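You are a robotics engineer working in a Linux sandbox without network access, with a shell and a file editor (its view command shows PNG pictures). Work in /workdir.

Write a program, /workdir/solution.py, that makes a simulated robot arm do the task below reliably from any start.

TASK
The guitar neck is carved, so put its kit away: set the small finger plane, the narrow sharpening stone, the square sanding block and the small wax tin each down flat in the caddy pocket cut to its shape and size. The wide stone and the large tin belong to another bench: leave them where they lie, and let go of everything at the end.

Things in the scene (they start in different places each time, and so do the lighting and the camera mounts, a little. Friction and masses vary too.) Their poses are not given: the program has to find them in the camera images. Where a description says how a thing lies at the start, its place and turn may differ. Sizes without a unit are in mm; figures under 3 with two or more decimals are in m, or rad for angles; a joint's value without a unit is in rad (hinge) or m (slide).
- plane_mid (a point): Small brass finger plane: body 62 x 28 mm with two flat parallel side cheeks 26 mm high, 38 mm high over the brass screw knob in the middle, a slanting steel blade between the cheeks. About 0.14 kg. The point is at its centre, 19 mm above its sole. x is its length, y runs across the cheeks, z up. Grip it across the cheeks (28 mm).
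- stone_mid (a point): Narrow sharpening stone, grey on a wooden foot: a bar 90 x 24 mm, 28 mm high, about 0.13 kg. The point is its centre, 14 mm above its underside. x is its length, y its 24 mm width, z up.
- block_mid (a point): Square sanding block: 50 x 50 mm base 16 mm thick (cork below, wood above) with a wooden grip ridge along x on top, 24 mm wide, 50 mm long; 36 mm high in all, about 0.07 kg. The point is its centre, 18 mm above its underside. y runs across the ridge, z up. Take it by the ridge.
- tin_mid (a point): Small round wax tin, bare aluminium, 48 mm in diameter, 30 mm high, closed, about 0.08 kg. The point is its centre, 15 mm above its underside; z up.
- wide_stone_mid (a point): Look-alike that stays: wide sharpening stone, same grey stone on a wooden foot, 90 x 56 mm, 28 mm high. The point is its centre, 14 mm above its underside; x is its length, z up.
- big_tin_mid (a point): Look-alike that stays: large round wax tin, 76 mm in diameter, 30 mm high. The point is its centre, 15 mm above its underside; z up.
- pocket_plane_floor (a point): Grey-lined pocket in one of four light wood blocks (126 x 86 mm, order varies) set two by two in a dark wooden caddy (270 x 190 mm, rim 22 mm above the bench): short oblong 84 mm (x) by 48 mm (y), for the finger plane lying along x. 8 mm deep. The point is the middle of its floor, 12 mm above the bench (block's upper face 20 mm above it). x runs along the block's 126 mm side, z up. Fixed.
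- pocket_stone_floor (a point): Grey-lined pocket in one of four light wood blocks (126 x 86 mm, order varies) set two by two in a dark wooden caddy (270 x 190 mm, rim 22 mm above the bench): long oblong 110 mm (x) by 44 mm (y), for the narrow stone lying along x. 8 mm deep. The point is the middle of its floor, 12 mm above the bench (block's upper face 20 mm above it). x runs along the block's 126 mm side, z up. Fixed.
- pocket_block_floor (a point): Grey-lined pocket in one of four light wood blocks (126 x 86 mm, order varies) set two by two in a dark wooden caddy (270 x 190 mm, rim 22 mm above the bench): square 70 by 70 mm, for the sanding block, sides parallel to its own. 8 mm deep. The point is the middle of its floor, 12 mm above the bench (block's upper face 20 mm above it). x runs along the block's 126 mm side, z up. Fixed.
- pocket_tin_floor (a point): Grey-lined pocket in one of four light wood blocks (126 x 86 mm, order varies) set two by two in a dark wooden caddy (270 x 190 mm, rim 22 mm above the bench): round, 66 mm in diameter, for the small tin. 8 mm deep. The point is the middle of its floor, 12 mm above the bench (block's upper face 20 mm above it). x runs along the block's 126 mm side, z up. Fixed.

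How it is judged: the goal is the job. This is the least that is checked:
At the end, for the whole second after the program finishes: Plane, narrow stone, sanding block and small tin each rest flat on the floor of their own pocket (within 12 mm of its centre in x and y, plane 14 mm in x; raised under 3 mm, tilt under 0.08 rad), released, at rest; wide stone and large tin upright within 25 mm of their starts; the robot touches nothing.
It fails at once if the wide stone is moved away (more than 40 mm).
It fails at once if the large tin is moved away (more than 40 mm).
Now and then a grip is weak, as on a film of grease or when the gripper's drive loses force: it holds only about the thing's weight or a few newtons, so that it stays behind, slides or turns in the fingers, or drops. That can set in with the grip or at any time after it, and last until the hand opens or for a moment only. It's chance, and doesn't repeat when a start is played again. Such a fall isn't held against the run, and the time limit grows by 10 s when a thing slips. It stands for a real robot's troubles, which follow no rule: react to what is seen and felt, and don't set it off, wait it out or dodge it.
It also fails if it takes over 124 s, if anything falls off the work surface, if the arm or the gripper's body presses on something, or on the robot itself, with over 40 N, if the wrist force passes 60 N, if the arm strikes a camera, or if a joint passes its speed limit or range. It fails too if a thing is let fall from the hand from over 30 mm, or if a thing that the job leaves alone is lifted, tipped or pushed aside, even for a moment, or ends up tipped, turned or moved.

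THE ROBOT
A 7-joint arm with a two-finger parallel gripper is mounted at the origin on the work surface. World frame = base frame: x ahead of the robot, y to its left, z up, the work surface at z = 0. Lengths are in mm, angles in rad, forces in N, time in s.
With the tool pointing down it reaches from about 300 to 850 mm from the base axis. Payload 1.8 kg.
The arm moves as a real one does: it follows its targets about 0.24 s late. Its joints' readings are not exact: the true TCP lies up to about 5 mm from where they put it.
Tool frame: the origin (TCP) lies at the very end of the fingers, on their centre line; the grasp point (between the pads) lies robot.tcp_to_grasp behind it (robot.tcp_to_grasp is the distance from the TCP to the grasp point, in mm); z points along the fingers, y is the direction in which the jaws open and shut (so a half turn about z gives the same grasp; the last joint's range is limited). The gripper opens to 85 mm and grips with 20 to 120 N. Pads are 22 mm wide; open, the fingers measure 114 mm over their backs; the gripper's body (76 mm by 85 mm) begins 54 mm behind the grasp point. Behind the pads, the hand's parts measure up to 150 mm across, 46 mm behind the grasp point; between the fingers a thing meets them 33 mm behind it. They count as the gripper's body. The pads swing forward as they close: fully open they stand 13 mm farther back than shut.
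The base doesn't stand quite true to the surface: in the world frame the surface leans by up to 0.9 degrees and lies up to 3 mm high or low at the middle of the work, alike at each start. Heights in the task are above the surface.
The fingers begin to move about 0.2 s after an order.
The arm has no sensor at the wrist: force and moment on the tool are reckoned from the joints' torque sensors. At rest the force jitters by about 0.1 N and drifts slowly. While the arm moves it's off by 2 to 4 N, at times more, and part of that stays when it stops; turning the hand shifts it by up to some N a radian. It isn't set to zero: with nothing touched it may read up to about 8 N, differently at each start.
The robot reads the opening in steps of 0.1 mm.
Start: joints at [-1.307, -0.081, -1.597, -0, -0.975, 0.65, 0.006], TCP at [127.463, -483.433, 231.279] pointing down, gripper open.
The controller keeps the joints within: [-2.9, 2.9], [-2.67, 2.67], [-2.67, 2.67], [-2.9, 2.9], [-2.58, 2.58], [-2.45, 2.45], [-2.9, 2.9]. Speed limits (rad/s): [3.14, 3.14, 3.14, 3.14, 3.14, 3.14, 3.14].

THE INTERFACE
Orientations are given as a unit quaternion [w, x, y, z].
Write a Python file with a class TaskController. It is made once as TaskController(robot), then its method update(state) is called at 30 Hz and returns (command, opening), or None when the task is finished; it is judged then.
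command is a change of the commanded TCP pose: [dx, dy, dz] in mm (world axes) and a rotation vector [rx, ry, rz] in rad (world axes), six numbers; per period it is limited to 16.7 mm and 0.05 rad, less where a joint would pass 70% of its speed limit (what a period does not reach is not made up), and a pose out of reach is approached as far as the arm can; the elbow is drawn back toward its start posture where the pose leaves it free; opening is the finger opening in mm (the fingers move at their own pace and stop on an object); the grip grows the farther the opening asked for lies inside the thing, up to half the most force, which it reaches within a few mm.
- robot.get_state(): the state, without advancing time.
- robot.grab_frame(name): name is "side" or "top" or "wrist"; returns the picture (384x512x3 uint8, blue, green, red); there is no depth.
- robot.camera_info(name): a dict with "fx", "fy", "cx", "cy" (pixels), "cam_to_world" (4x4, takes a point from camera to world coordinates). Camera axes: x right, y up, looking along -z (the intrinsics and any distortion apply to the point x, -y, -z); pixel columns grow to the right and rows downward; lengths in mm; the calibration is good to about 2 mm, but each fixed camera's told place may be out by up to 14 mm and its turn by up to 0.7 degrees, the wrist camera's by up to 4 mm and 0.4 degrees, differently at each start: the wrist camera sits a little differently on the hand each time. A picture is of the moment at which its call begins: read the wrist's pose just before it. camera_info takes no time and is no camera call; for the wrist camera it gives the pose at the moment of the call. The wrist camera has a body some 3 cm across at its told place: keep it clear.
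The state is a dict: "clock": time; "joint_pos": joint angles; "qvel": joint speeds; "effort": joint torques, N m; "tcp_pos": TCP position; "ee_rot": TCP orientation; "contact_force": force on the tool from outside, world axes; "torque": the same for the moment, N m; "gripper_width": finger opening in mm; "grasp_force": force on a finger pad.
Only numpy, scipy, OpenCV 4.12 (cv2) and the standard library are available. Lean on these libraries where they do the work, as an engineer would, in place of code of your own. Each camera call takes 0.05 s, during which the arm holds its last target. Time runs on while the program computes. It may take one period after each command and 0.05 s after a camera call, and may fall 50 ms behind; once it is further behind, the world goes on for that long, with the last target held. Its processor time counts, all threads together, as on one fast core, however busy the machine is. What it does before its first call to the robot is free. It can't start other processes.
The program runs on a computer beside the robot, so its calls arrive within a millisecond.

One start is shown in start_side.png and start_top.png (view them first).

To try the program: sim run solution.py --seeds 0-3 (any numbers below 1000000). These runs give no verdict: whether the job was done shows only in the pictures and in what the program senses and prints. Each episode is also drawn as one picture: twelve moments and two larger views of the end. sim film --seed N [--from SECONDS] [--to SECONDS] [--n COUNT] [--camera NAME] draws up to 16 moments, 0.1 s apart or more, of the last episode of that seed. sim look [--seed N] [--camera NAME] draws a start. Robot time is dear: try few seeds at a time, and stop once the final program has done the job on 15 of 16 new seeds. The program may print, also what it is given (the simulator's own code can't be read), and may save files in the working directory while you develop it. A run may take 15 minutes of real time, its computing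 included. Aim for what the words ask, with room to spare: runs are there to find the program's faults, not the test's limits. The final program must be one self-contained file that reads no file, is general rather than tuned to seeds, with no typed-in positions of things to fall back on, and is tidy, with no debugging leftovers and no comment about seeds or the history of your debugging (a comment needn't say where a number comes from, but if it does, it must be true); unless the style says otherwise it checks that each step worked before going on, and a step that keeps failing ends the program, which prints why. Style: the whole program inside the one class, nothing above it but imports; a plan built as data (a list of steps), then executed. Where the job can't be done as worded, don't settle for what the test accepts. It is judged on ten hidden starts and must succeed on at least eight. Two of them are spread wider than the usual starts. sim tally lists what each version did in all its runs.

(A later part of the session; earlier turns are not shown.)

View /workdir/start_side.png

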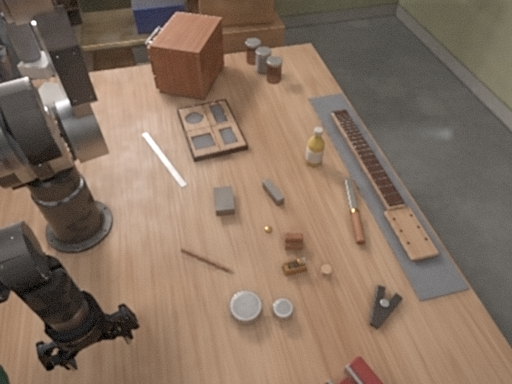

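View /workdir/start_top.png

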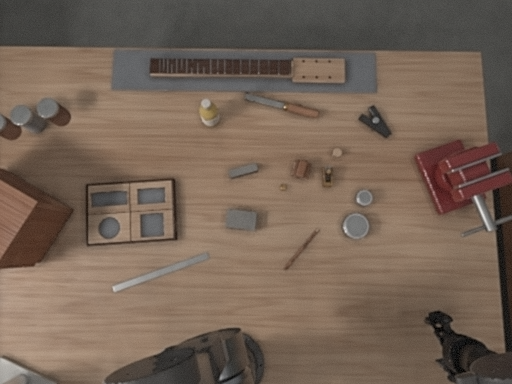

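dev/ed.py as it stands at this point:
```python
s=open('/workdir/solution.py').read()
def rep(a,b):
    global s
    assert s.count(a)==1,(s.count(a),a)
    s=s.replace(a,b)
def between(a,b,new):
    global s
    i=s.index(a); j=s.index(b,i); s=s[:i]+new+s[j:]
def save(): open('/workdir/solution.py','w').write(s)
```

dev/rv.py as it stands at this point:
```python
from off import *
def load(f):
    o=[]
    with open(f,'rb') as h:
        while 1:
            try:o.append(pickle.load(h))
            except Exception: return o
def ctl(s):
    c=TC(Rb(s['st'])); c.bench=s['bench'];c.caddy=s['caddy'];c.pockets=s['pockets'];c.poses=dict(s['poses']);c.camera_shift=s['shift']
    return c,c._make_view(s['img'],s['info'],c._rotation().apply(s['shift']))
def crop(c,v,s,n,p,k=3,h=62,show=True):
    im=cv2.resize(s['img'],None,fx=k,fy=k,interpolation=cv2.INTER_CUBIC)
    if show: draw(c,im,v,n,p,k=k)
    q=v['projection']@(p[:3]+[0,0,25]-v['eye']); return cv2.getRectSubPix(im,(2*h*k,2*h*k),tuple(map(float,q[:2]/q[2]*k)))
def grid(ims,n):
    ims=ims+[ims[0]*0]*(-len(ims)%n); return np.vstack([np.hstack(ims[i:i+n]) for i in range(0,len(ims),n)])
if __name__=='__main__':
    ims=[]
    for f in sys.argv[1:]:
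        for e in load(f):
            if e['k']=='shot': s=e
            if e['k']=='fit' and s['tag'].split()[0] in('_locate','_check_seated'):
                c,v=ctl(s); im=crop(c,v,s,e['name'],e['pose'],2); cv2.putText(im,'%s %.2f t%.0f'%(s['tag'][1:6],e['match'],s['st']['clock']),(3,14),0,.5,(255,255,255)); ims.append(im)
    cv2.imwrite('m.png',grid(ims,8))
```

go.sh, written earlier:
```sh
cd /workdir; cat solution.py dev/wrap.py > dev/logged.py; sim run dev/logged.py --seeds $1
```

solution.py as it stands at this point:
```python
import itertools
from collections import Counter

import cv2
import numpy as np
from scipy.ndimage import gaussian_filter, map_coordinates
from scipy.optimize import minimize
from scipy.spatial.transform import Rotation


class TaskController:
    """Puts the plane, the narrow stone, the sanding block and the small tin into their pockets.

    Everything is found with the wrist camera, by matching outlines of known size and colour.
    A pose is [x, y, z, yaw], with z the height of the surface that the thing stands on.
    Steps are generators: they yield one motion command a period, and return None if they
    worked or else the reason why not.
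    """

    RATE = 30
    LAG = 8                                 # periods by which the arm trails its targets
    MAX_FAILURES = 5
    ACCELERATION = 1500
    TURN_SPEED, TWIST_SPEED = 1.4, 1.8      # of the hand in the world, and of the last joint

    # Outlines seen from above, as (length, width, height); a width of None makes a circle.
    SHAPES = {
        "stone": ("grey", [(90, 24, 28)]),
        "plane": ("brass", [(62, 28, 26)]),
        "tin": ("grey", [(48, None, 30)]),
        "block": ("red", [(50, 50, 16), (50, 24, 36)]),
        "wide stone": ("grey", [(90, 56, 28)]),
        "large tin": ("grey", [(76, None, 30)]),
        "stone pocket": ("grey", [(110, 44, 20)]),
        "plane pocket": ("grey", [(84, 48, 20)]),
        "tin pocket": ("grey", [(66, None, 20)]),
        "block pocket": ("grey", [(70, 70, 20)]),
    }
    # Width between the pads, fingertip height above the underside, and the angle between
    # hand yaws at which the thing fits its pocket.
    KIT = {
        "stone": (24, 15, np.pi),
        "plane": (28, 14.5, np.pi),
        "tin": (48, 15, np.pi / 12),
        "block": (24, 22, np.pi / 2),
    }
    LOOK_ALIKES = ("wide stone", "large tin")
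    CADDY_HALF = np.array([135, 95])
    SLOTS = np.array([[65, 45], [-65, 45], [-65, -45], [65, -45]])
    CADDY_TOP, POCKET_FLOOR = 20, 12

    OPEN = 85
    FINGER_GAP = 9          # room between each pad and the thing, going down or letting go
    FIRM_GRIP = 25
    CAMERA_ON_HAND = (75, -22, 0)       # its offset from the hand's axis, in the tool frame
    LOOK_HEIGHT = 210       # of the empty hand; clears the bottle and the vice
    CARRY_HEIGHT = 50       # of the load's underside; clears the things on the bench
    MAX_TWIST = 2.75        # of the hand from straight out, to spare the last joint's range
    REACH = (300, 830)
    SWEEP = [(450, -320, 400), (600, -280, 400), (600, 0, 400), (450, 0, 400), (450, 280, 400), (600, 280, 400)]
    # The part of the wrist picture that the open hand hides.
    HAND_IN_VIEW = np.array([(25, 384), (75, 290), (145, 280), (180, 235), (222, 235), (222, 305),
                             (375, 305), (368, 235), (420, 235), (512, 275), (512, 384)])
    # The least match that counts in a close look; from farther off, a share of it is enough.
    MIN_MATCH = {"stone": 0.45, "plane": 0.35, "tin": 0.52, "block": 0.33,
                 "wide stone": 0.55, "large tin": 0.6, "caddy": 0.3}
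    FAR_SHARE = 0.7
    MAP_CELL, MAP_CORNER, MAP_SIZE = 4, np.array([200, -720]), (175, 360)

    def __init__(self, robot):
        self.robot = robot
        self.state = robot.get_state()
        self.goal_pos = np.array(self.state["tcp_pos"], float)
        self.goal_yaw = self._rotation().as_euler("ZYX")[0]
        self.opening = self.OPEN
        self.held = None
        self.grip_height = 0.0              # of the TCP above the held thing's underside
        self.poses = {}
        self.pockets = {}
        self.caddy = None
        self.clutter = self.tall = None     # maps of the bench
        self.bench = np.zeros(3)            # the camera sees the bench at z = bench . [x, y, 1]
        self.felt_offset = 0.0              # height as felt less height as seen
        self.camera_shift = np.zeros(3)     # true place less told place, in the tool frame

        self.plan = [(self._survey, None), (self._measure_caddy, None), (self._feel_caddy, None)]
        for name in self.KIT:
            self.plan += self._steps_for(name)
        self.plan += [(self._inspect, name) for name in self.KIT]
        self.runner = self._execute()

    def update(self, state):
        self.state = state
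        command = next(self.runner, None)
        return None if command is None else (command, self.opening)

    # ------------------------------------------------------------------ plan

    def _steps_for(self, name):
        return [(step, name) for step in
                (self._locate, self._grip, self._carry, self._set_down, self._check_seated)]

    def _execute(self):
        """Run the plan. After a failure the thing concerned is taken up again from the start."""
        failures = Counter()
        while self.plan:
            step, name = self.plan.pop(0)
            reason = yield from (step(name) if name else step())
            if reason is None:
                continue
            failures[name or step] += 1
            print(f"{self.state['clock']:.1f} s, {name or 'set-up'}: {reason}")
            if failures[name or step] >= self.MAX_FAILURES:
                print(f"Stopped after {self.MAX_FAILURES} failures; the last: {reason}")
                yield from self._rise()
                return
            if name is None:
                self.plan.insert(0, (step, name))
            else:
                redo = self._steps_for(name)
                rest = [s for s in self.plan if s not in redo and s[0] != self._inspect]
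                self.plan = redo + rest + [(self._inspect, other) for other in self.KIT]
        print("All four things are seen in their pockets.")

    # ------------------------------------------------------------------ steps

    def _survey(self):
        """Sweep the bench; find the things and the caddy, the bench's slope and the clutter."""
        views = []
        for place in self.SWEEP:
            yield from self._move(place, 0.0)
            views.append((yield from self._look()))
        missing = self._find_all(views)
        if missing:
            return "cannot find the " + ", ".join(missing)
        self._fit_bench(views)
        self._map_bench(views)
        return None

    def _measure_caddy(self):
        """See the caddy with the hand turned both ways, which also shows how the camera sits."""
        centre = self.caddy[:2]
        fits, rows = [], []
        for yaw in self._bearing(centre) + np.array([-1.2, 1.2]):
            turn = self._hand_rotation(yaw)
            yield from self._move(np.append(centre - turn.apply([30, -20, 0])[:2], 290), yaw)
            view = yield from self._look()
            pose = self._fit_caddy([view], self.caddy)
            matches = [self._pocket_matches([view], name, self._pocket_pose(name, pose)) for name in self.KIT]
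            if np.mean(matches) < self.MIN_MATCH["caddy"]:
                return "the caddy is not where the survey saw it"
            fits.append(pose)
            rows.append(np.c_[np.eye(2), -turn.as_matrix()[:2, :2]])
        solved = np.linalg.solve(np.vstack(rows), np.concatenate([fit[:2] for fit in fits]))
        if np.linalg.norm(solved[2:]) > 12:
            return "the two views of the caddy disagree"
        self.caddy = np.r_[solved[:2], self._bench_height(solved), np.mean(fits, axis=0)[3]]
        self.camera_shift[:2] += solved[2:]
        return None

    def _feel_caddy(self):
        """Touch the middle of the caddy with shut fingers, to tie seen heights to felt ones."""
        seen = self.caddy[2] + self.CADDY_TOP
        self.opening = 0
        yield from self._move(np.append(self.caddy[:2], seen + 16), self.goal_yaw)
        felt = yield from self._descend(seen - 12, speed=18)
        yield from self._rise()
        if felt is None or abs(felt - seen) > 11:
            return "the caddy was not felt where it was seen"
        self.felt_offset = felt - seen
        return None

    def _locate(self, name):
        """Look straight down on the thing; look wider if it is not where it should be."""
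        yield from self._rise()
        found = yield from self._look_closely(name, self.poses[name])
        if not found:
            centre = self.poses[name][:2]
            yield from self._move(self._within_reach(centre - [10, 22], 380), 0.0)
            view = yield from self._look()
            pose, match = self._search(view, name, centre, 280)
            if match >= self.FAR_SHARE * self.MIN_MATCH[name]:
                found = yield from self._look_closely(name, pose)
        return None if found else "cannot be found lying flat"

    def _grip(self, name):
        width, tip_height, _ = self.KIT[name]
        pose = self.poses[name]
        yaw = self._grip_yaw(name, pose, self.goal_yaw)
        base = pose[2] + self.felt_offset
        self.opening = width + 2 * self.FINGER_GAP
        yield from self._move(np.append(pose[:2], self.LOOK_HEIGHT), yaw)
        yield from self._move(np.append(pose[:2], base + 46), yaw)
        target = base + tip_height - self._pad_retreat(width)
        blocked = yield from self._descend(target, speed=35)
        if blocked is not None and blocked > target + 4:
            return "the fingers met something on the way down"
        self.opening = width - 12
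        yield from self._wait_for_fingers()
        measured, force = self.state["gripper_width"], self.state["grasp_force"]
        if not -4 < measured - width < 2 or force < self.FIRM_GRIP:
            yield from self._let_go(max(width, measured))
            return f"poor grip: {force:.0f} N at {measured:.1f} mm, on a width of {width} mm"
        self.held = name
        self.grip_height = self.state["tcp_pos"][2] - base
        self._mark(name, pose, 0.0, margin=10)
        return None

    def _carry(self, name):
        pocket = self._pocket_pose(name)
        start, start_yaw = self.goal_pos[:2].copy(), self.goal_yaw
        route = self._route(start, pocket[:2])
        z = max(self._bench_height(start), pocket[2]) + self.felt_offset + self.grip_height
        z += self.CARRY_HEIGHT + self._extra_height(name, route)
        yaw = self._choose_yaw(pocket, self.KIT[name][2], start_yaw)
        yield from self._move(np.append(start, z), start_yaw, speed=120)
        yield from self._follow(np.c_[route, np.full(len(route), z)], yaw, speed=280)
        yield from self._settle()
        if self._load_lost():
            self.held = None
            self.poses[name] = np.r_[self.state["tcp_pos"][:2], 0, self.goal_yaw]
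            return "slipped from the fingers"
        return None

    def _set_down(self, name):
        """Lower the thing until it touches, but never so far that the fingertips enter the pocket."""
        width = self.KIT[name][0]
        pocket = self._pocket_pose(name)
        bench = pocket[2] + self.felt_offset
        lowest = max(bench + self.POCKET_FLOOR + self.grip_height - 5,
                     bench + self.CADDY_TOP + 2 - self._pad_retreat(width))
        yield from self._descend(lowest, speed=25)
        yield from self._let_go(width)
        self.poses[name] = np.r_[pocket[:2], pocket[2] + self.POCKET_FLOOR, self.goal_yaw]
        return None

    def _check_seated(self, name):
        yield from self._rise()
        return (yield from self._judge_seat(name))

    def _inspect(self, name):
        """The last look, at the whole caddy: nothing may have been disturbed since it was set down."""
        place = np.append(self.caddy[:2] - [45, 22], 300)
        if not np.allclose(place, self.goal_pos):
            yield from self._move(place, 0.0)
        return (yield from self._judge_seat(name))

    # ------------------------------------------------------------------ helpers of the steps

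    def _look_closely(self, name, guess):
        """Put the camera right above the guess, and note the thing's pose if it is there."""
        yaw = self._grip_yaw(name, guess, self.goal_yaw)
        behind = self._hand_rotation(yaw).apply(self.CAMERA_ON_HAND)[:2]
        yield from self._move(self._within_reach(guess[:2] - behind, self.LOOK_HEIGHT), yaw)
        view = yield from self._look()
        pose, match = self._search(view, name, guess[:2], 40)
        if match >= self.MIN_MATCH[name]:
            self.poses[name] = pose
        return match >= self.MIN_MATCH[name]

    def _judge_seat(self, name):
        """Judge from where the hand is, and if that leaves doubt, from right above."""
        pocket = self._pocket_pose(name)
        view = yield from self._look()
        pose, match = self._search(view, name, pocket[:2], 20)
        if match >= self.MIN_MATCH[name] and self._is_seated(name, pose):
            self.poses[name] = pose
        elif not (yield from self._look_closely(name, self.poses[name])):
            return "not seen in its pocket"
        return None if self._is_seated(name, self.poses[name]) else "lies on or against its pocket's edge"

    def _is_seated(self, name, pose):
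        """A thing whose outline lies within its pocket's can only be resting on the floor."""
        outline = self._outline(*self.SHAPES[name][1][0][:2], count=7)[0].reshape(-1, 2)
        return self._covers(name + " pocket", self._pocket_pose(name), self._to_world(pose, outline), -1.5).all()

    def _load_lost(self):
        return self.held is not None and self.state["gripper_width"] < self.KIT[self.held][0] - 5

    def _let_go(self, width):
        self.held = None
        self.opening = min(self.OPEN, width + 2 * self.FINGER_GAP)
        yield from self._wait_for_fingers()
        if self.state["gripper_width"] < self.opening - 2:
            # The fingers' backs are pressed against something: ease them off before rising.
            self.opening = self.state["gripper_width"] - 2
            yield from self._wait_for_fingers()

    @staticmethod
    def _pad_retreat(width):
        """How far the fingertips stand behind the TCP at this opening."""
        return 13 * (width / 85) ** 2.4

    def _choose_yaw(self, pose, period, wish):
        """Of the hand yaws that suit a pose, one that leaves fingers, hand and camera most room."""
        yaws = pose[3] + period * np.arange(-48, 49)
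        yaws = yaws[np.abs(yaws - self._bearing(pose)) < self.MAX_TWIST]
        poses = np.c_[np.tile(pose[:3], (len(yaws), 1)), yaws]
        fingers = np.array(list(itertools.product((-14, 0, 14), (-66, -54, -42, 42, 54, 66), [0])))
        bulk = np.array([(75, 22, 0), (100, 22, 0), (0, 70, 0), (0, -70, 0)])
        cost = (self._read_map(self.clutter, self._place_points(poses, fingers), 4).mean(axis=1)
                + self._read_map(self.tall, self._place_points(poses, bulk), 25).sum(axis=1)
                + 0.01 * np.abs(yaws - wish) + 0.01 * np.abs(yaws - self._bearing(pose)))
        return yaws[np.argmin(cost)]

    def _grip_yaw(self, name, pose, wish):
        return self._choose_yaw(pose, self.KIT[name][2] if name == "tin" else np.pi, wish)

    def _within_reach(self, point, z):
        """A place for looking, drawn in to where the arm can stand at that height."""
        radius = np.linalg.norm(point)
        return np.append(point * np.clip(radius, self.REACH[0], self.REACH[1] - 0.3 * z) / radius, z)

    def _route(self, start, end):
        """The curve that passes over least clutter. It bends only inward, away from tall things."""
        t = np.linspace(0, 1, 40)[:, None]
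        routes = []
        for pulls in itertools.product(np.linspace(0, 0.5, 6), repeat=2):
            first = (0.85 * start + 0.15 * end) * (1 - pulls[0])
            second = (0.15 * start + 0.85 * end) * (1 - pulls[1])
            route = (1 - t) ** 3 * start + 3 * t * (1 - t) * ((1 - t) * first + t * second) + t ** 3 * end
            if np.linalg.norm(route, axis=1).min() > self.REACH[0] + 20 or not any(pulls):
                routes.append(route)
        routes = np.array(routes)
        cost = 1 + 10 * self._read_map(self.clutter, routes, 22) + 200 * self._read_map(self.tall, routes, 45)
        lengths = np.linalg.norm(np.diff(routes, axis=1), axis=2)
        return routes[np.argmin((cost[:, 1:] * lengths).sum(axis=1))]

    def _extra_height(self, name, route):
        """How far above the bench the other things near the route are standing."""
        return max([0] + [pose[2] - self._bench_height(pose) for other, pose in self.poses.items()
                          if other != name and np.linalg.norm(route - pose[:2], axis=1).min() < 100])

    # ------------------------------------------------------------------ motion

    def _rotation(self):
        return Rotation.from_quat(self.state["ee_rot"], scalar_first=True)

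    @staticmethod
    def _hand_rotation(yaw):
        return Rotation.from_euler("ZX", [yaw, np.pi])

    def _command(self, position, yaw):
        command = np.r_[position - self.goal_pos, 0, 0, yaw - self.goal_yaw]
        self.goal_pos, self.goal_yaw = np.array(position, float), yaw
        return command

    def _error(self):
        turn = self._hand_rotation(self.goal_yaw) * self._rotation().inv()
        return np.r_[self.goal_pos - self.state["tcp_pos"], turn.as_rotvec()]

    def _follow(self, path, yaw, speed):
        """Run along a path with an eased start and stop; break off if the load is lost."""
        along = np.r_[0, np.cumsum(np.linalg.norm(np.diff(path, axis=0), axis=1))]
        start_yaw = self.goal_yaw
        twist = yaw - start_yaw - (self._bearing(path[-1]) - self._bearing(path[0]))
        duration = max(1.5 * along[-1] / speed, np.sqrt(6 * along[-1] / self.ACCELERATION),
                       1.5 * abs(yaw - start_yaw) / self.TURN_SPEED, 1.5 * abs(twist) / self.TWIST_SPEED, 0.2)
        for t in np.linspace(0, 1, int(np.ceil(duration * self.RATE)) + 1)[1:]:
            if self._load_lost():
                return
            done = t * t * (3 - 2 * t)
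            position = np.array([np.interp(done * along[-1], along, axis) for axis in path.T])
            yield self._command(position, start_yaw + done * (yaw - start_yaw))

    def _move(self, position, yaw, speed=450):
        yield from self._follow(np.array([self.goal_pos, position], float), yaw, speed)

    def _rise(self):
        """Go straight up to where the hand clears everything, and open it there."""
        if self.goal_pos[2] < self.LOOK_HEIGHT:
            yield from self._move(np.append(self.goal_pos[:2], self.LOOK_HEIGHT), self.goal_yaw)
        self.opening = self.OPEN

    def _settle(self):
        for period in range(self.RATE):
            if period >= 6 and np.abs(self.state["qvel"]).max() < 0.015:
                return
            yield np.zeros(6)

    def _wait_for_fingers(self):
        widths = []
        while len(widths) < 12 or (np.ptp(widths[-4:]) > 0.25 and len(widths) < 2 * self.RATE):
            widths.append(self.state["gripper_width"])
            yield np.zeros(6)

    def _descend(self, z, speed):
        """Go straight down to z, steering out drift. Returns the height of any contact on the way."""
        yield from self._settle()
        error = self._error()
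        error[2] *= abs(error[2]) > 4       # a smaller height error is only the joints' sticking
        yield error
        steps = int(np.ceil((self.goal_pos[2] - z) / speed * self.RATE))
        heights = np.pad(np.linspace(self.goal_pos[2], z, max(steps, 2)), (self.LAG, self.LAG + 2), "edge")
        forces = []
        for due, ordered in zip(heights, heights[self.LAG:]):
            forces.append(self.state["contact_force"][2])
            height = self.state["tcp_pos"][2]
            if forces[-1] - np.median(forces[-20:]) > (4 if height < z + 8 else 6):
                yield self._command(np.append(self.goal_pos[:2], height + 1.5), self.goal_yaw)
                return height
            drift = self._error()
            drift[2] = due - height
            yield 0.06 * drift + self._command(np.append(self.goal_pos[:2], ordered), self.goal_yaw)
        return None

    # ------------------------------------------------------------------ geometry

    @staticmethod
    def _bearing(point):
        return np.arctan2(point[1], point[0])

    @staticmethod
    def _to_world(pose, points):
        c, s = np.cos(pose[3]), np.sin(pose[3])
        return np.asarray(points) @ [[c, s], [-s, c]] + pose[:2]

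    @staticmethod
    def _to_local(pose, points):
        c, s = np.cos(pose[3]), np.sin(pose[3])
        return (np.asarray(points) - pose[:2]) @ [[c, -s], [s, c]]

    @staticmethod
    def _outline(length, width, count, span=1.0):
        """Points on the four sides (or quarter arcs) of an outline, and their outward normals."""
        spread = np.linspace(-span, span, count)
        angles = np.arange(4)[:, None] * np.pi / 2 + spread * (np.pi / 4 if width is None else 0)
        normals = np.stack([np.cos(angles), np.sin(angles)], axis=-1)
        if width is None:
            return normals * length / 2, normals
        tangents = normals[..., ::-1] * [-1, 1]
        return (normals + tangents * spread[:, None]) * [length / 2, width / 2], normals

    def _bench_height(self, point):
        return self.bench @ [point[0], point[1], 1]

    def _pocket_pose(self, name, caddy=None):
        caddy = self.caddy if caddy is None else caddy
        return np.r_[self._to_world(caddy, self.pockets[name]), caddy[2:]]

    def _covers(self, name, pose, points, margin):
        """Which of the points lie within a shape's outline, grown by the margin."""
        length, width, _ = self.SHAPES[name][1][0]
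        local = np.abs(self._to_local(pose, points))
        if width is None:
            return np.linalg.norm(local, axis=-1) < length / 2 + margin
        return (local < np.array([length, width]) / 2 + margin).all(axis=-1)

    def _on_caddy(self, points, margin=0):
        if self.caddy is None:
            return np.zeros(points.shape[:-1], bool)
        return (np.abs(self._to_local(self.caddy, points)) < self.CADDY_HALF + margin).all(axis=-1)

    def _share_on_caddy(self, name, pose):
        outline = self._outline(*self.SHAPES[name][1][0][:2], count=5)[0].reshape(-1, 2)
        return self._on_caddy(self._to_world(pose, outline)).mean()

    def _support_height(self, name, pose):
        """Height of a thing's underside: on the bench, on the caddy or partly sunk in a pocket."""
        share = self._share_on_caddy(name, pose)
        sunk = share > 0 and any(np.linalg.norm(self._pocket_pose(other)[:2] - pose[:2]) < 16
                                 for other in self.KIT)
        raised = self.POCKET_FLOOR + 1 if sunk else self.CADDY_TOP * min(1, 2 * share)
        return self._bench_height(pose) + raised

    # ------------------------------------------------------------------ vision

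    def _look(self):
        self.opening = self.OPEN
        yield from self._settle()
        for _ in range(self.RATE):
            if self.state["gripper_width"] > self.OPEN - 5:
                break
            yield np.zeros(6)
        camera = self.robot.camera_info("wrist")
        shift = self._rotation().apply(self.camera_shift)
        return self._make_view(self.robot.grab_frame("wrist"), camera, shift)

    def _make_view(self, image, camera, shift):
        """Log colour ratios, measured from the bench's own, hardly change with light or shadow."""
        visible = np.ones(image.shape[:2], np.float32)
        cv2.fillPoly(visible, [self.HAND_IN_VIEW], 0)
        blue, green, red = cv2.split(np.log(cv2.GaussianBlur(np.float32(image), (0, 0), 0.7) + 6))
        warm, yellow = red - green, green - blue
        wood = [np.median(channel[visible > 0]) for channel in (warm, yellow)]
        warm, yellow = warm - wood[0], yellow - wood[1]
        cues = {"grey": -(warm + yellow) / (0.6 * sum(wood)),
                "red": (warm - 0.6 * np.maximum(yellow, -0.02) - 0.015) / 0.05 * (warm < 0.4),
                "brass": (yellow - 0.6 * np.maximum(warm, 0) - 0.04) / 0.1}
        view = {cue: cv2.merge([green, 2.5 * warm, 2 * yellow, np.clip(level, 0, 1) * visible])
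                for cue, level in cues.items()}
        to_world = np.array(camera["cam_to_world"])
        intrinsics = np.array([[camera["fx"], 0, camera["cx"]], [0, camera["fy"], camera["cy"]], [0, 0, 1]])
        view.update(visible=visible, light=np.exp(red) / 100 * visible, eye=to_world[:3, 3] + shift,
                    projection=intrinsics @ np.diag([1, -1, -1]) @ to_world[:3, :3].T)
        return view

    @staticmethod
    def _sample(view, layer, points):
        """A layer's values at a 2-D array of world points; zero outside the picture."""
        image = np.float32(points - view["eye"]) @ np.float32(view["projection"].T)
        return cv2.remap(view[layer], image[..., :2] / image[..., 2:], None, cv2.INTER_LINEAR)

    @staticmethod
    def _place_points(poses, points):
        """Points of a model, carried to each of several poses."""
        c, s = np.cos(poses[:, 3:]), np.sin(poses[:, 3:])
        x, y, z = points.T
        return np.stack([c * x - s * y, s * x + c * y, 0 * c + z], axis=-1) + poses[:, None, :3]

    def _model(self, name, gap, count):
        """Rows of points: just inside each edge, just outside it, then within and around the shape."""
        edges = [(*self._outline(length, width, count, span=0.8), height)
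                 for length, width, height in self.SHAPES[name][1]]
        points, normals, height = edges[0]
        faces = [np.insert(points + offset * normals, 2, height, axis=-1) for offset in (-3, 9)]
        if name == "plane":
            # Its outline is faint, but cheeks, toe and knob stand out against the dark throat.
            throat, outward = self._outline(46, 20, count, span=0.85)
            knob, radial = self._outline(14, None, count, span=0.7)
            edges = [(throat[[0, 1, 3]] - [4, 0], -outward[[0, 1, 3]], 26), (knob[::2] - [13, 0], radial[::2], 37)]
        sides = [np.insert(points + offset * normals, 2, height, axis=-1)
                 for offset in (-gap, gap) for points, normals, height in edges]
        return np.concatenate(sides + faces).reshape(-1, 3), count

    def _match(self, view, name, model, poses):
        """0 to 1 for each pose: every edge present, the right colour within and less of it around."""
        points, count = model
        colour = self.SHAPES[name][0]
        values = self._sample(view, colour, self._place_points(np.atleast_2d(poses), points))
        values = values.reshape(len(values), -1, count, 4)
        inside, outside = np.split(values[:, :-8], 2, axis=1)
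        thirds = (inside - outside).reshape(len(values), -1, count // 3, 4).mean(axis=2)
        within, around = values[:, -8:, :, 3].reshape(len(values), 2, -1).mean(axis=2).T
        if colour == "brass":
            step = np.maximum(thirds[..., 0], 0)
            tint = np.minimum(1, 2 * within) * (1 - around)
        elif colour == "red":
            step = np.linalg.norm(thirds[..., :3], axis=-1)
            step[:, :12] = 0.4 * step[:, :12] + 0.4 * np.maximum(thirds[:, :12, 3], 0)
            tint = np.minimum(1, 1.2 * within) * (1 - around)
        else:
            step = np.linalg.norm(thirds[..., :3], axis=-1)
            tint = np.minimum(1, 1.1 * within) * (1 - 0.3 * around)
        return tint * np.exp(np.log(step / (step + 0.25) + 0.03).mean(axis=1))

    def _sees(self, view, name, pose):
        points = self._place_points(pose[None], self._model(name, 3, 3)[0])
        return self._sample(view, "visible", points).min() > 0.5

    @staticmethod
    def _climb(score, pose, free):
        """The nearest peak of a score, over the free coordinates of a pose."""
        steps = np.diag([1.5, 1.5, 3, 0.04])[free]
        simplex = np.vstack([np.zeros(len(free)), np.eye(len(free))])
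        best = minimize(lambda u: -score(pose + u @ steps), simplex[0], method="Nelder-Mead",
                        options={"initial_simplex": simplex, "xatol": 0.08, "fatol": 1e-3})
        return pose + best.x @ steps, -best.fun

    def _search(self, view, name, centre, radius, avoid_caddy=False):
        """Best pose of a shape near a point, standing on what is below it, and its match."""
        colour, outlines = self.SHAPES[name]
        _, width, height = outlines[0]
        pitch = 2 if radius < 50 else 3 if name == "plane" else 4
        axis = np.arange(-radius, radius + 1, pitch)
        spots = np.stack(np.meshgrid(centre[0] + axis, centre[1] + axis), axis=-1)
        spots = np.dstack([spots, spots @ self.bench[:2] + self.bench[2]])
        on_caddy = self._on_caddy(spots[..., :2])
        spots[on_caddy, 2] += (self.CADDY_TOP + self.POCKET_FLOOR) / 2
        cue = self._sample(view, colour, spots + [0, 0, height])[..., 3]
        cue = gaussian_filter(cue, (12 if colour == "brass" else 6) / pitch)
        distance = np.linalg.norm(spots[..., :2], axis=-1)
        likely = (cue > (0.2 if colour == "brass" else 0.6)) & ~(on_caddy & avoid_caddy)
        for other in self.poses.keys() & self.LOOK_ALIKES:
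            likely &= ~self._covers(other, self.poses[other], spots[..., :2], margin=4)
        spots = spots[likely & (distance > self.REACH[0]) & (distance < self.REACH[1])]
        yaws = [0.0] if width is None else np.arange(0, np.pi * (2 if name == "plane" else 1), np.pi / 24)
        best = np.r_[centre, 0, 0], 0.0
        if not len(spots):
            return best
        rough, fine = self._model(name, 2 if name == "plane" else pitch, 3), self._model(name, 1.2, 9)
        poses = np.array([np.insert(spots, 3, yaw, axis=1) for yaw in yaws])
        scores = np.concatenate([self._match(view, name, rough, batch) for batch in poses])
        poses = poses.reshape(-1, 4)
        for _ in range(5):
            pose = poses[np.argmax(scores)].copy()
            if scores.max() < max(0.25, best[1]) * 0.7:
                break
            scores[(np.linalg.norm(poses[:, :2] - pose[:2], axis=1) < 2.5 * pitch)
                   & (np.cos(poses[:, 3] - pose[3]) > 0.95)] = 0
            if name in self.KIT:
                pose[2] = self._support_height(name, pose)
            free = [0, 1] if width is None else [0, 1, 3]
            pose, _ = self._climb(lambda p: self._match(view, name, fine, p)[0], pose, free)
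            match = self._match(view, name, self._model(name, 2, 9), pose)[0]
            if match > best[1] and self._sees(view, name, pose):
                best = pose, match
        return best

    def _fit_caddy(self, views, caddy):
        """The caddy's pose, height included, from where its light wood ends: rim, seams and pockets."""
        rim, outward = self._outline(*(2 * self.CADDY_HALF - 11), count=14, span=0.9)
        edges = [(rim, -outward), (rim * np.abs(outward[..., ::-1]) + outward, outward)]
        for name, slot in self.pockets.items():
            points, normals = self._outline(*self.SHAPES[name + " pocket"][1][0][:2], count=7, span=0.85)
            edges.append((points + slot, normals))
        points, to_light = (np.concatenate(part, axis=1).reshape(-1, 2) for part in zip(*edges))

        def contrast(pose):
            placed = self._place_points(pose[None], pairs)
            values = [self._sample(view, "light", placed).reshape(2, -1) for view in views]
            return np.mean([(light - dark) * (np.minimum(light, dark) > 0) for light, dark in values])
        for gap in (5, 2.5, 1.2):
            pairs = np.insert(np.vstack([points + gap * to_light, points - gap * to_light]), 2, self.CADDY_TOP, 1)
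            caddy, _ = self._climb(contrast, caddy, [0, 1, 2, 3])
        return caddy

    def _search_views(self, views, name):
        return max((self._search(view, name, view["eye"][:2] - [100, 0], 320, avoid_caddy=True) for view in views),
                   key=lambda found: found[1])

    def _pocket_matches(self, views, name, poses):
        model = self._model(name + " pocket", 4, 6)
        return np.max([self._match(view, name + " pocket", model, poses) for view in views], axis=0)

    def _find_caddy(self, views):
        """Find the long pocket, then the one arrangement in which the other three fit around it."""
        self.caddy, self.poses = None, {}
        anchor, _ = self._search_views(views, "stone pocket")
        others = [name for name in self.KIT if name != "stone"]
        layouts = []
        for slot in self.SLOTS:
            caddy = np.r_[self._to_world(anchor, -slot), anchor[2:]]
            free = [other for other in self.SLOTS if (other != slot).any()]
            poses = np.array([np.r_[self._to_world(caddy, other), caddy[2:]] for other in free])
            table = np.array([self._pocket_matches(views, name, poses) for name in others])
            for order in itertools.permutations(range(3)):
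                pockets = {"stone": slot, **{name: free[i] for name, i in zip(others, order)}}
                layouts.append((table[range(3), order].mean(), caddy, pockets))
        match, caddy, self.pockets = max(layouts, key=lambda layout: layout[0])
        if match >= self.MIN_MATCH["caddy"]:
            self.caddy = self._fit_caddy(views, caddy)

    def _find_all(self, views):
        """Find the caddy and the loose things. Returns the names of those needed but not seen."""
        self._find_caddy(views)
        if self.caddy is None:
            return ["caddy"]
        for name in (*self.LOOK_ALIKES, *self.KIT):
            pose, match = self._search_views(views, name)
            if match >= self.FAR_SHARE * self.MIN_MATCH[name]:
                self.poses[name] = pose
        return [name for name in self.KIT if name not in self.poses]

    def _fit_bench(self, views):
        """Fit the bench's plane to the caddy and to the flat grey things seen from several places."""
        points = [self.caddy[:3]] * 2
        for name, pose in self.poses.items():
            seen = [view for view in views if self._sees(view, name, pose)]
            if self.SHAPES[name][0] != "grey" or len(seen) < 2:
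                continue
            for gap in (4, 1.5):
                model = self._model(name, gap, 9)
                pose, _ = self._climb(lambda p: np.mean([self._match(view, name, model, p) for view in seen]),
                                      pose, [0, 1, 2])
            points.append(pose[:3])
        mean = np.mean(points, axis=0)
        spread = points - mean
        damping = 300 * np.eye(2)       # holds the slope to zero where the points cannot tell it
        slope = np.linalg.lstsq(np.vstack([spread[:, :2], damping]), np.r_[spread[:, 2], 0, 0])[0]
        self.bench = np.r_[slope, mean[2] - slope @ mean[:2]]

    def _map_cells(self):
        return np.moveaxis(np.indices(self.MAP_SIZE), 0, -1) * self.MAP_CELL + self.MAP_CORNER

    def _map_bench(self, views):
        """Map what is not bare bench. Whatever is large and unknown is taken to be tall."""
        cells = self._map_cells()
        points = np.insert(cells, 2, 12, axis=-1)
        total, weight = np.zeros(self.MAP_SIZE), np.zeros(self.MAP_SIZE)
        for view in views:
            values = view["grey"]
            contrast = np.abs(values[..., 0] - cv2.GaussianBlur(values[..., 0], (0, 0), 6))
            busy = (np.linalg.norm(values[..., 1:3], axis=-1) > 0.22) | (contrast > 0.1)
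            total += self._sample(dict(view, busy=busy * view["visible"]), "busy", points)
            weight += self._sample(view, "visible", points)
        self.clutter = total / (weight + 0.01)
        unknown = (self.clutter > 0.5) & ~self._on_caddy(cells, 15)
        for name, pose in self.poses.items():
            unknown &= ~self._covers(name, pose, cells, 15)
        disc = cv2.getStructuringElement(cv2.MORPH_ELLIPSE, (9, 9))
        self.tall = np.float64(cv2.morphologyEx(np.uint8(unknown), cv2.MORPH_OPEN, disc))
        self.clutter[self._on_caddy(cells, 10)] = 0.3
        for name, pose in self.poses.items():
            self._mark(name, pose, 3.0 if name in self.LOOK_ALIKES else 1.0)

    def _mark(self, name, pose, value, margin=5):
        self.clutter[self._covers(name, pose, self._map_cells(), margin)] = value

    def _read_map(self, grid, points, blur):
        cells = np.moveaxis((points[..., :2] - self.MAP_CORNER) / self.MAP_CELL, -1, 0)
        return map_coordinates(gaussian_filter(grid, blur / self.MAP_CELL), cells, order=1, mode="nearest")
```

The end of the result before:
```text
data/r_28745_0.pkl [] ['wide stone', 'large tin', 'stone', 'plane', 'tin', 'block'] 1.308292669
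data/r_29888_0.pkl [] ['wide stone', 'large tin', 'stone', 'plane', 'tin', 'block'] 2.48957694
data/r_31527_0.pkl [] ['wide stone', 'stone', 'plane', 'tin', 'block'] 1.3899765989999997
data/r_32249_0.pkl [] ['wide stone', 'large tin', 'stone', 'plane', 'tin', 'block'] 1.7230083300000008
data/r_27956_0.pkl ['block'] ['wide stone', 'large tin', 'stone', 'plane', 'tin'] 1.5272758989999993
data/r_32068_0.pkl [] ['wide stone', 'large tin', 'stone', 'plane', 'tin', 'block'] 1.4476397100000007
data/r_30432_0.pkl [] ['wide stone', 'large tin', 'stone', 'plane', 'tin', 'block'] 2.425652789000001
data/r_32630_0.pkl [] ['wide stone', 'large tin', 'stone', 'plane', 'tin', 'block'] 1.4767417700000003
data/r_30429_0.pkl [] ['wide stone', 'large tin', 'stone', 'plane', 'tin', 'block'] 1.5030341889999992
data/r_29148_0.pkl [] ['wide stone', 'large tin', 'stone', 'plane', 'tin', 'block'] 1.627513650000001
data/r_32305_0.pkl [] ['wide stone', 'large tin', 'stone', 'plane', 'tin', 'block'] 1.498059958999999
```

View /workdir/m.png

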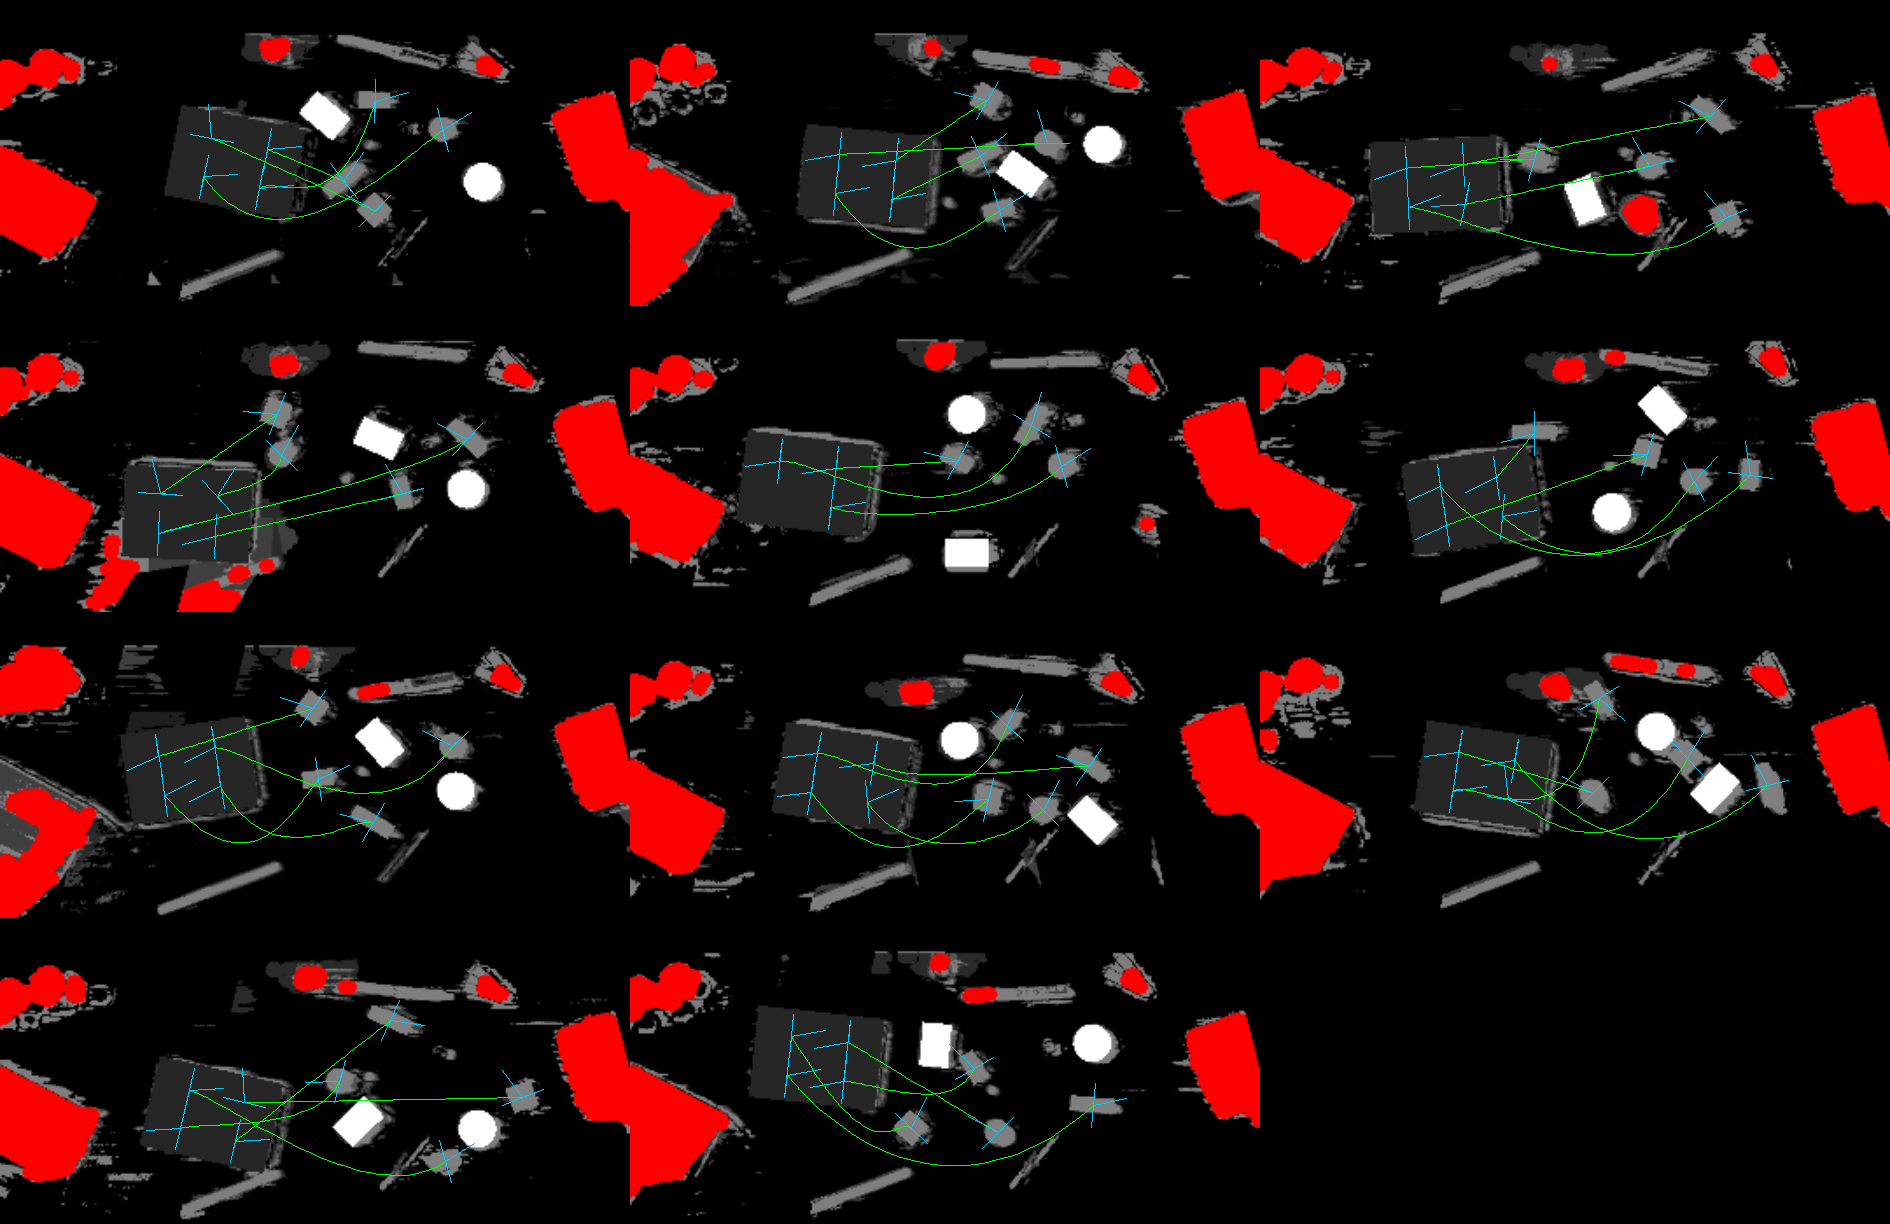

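```bash
cd /workdir; cat > dev/e5.py <<'E'
from ed import *
rep('(self.clutter > 0.5) &','(self.clutter > 0.4) &')
rep('+ self._read_map(self.tall, self._place_points(poses, bulk), 25)','+ 5 * self._read_map(self.tall, self._place_points(poses, bulk), 25)')
rep('''        self.poses[name] = np.r_[pocket[:2], pocket[2] + self.POCKET_FLOOR, self.goal_yaw]
''','''        self.poses[name] = np.r_[pocket[:2], pocket[2] + self.POCKET_FLOOR, self.goal_yaw]
        self._mark(name, self.poses[name], 1.0)
''')
save()
E
python3 dev/e5.py; bash dev/go.sh 6-10 | grep -v drawn
```

```text
seed 6: ran (109.57 s, 2.75 s of it while the program computed)
  peaks (forces smoothed over 0.04 s; joint_speed as a share of its limit): {'wrist_N': 20.81, 'joint_speed': 0.6}
  printed:
    log 32249 1
    9.8 bench [-0.6  8.8  2.4]
    21.1 shift [ 1.6 -0.1  0. ] caddy [425.3 291.2   4.7   1.5] felt -1.1
    36.9 stone contact -2.5 off [0.9 0.8] match 0.65 / 0.66
    51.3 plane contact -2.5 off [-3.8 -1.2] match 0.74 / 0.45
      62.4 weak _set_down tin 20.8 w 47.2 [466.7 224.4  36.1]
    64.6 tin contact 2.0 off [ 1.  -1.3] match 0.72 / 0.75
    77.4 block contact -1.0 off [0.9 1. ] match 0.55 / 0.45
    81.2 s, plane: lies on or against its pocket's edge
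      88.5 weak _carry plane 16.0 w 27.3 [380.2 249.   36.9]
    89.2 s, plane: slipped from the fingers
    100.7 plane contact 0.5 off [ 6.8 -0. ] match 0.47 / 0.63
    All four things are seen in their pockets.
seed 7: ran (84.45 s, 2.72 s of it while the program computed)
  peaks (forces smoothed over 0.04 s; joint_speed as a share of its limit): {'wrist_N': 13.69, 'joint_speed': 0.51}
  printed:
    log 27956 1
    9.8 bench [ 2.3  5.3 -0.8]
    20.6 shift [2.1 1.3 0. ] caddy [495.9 318.6   2.1   1.4] felt 2.1
    35.8 stone contact 0.7 off [ 2.5 -0.3] match 0.71 / 0.59
    48.0 plane contact -0.1 off [ 0.2 -1.7] match 0.74 / 0.60
    62.9 tin contact -0.7 off [ 0.8 -1.6] match 0.75 / 0.66
    79.9 block contact 0.7 off [ 1.3 -0.1] match 0.55 / 0.53
    All four things are seen in their pockets.
seed 8: ran (80.71 s, 2.67 s of it while the program computed)
  peaks (forces smoothed over 0.04 s; joint_speed as a share of its limit): {'wrist_N': 19.29, 'joint_speed': 0.46}
  printed:
    log 32068 1
    9.8 bench [-1.8  2.8  0.6]
    20.8 shift [2.1 0.7 0. ] caddy [455.9 236.7   0.4   1.7] felt 2.9
    31.8 stone contact -0.8 off [ 0.8 -1.6] match 0.67 / 0.58
    47.3 plane contact 1.7 off [ 0.6 -1. ] match 0.73 / 0.56
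    62.4 tin contact 0.2 off [ 0.8 -0.9] match 0.71 / 0.68
    76.2 block contact 0.5 off [-1.5 -1.2] match 0.53 / 0.46
    All four things are seen in their pockets.
seed 9: ran (100.65 s, 2.32 s of it while the program computed)
  peaks (forces smoothed over 0.04 s; joint_speed as a share of its limit): {'wrist_N': 16.95, 'joint_speed': 0.53}
  printed:
    log 30432 1
    9.8 bench [ 3.4  6.6 -2.1]
    20.2 shift [-0.5 -1.5  0. ] caddy [534.6 287.1   1.6   1.7] felt 2.6
    33.4 stone contact -0.6 off [ 0.7 -1.8] match 0.59 / 0.61
    47.3 plane contact 0.2 off [18.2  0.5] match 0.45 / 0.40
    47.3 s, plane: lies on or against its pocket's edge
    60.0 plane contact 1.1 off [ 5.5 -1.3] match 0.45 / 0.61
    75.3 tin contact -0.9 off [-0.6 -1.6] match 0.69 / 0.69
    93.6 block contact 0.3 off [ 0.3 -0.9] match 0.35 / 0.40
    All four things are seen in their pockets.
seed 10: ran (88.06 s, 2.64 s of it while the program computed)
  peaks (forces smoothed over 0.04 s; joint_speed as a share of its limit): {'wrist_N': 12.23, 'joint_speed': 0.54}
  printed:
    log 32630 1
    9.8 bench [ 1.5  9.6 -3.6]
    20.4 shift [3.2 4.  0. ] caddy [524.7 230.7  -0.6   1.4] felt 4.3
    34.7 stone contact -2.9 off [ 1.  -1.7] match 0.66 / 0.61
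    49.2 plane contact -1.2 off [ 1.4 -1.5] match 0.74 / 0.66
    63.9 tin contact -2.3 off [ 1.1 -1.6] match 0.72 / 0.76
      69.4 weak _carry block 12.7 w 23.7 [ 474.9 -100.9   22. ]
    70.2 s, block: slipped from the fingers
    83.8 block contact -0.6 off [ 2.6 -1.3] match 0.57 / 0.50
    All four things are seen in their pockets.
5 run
```

```bash
cd /workdir; cat > dev/t11.py <<'E'
from rv import *
name=sys.argv[1]; ims=[]
for f in sys.argv[2:]:
    for e in load(f):
        if e['k']=='shot': s=e
        if e['k']=='fit' and e['name']==name and e['radius']<50:
            c,v=ctl(s); p,m=c._search(v,name,e['pose'][:2],e['radius'])
            im=crop(c,v,s,name,p,3,42); cv2.putText(im,'%s %s %.2f>%.2f'%(f[7:14],s['tag'][1:4],e['match'],m),(3,14),0,.5,(255,255,255)); ims.append(im)
cv2.imwrite('m.png',grid(ims,8))
E
python3 dev/t11.py plane data/r_*_1.pkl; python3 - <<'E'
import sys;sys.path.insert(0,'dev')
from rv import *
import itertools
L=[e for e in load('data/r_32068_1.pkl') if e['k']=='st']
print([(k,round(len(list(g))/30,1)) for k,g in itertools.groupby(L,lambda e:e['tag'])])
E
```

View /workdir/m.png

```text
[('_survey ', 9.6), ('_measure_caddy ', 4.7), ('_feel_caddy ', 3.4), ('_locate stone', 1.6), ('_grip stone', 3.6), ('_carry stone', 1.9), ('_set_down stone', 2.6), ('_check_seated stone', 1.4), ('_locate plane', 2.5), ('_grip plane', 3.6), ('_carry plane', 5.4), ('_set_down plane', 2.5), ('_check_seated plane', 1.3), ('_locate tin', 2.7), ('_grip tin', 3.7), ('_carry tin', 4.2), ('_set_down tin', 3.1), ('_check_seated tin', 1.4), ('_locate block', 2.0), ('_grip block', 3.4), ('_carry block', 3.8), ('_set_down block', 3.1), ('_check_seated block', 1.3), ('_inspect stone', 2.4), ('_inspect plane', 0.2), ('_inspect tin', 0.2), ('_inspect block', 0.2)]
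```

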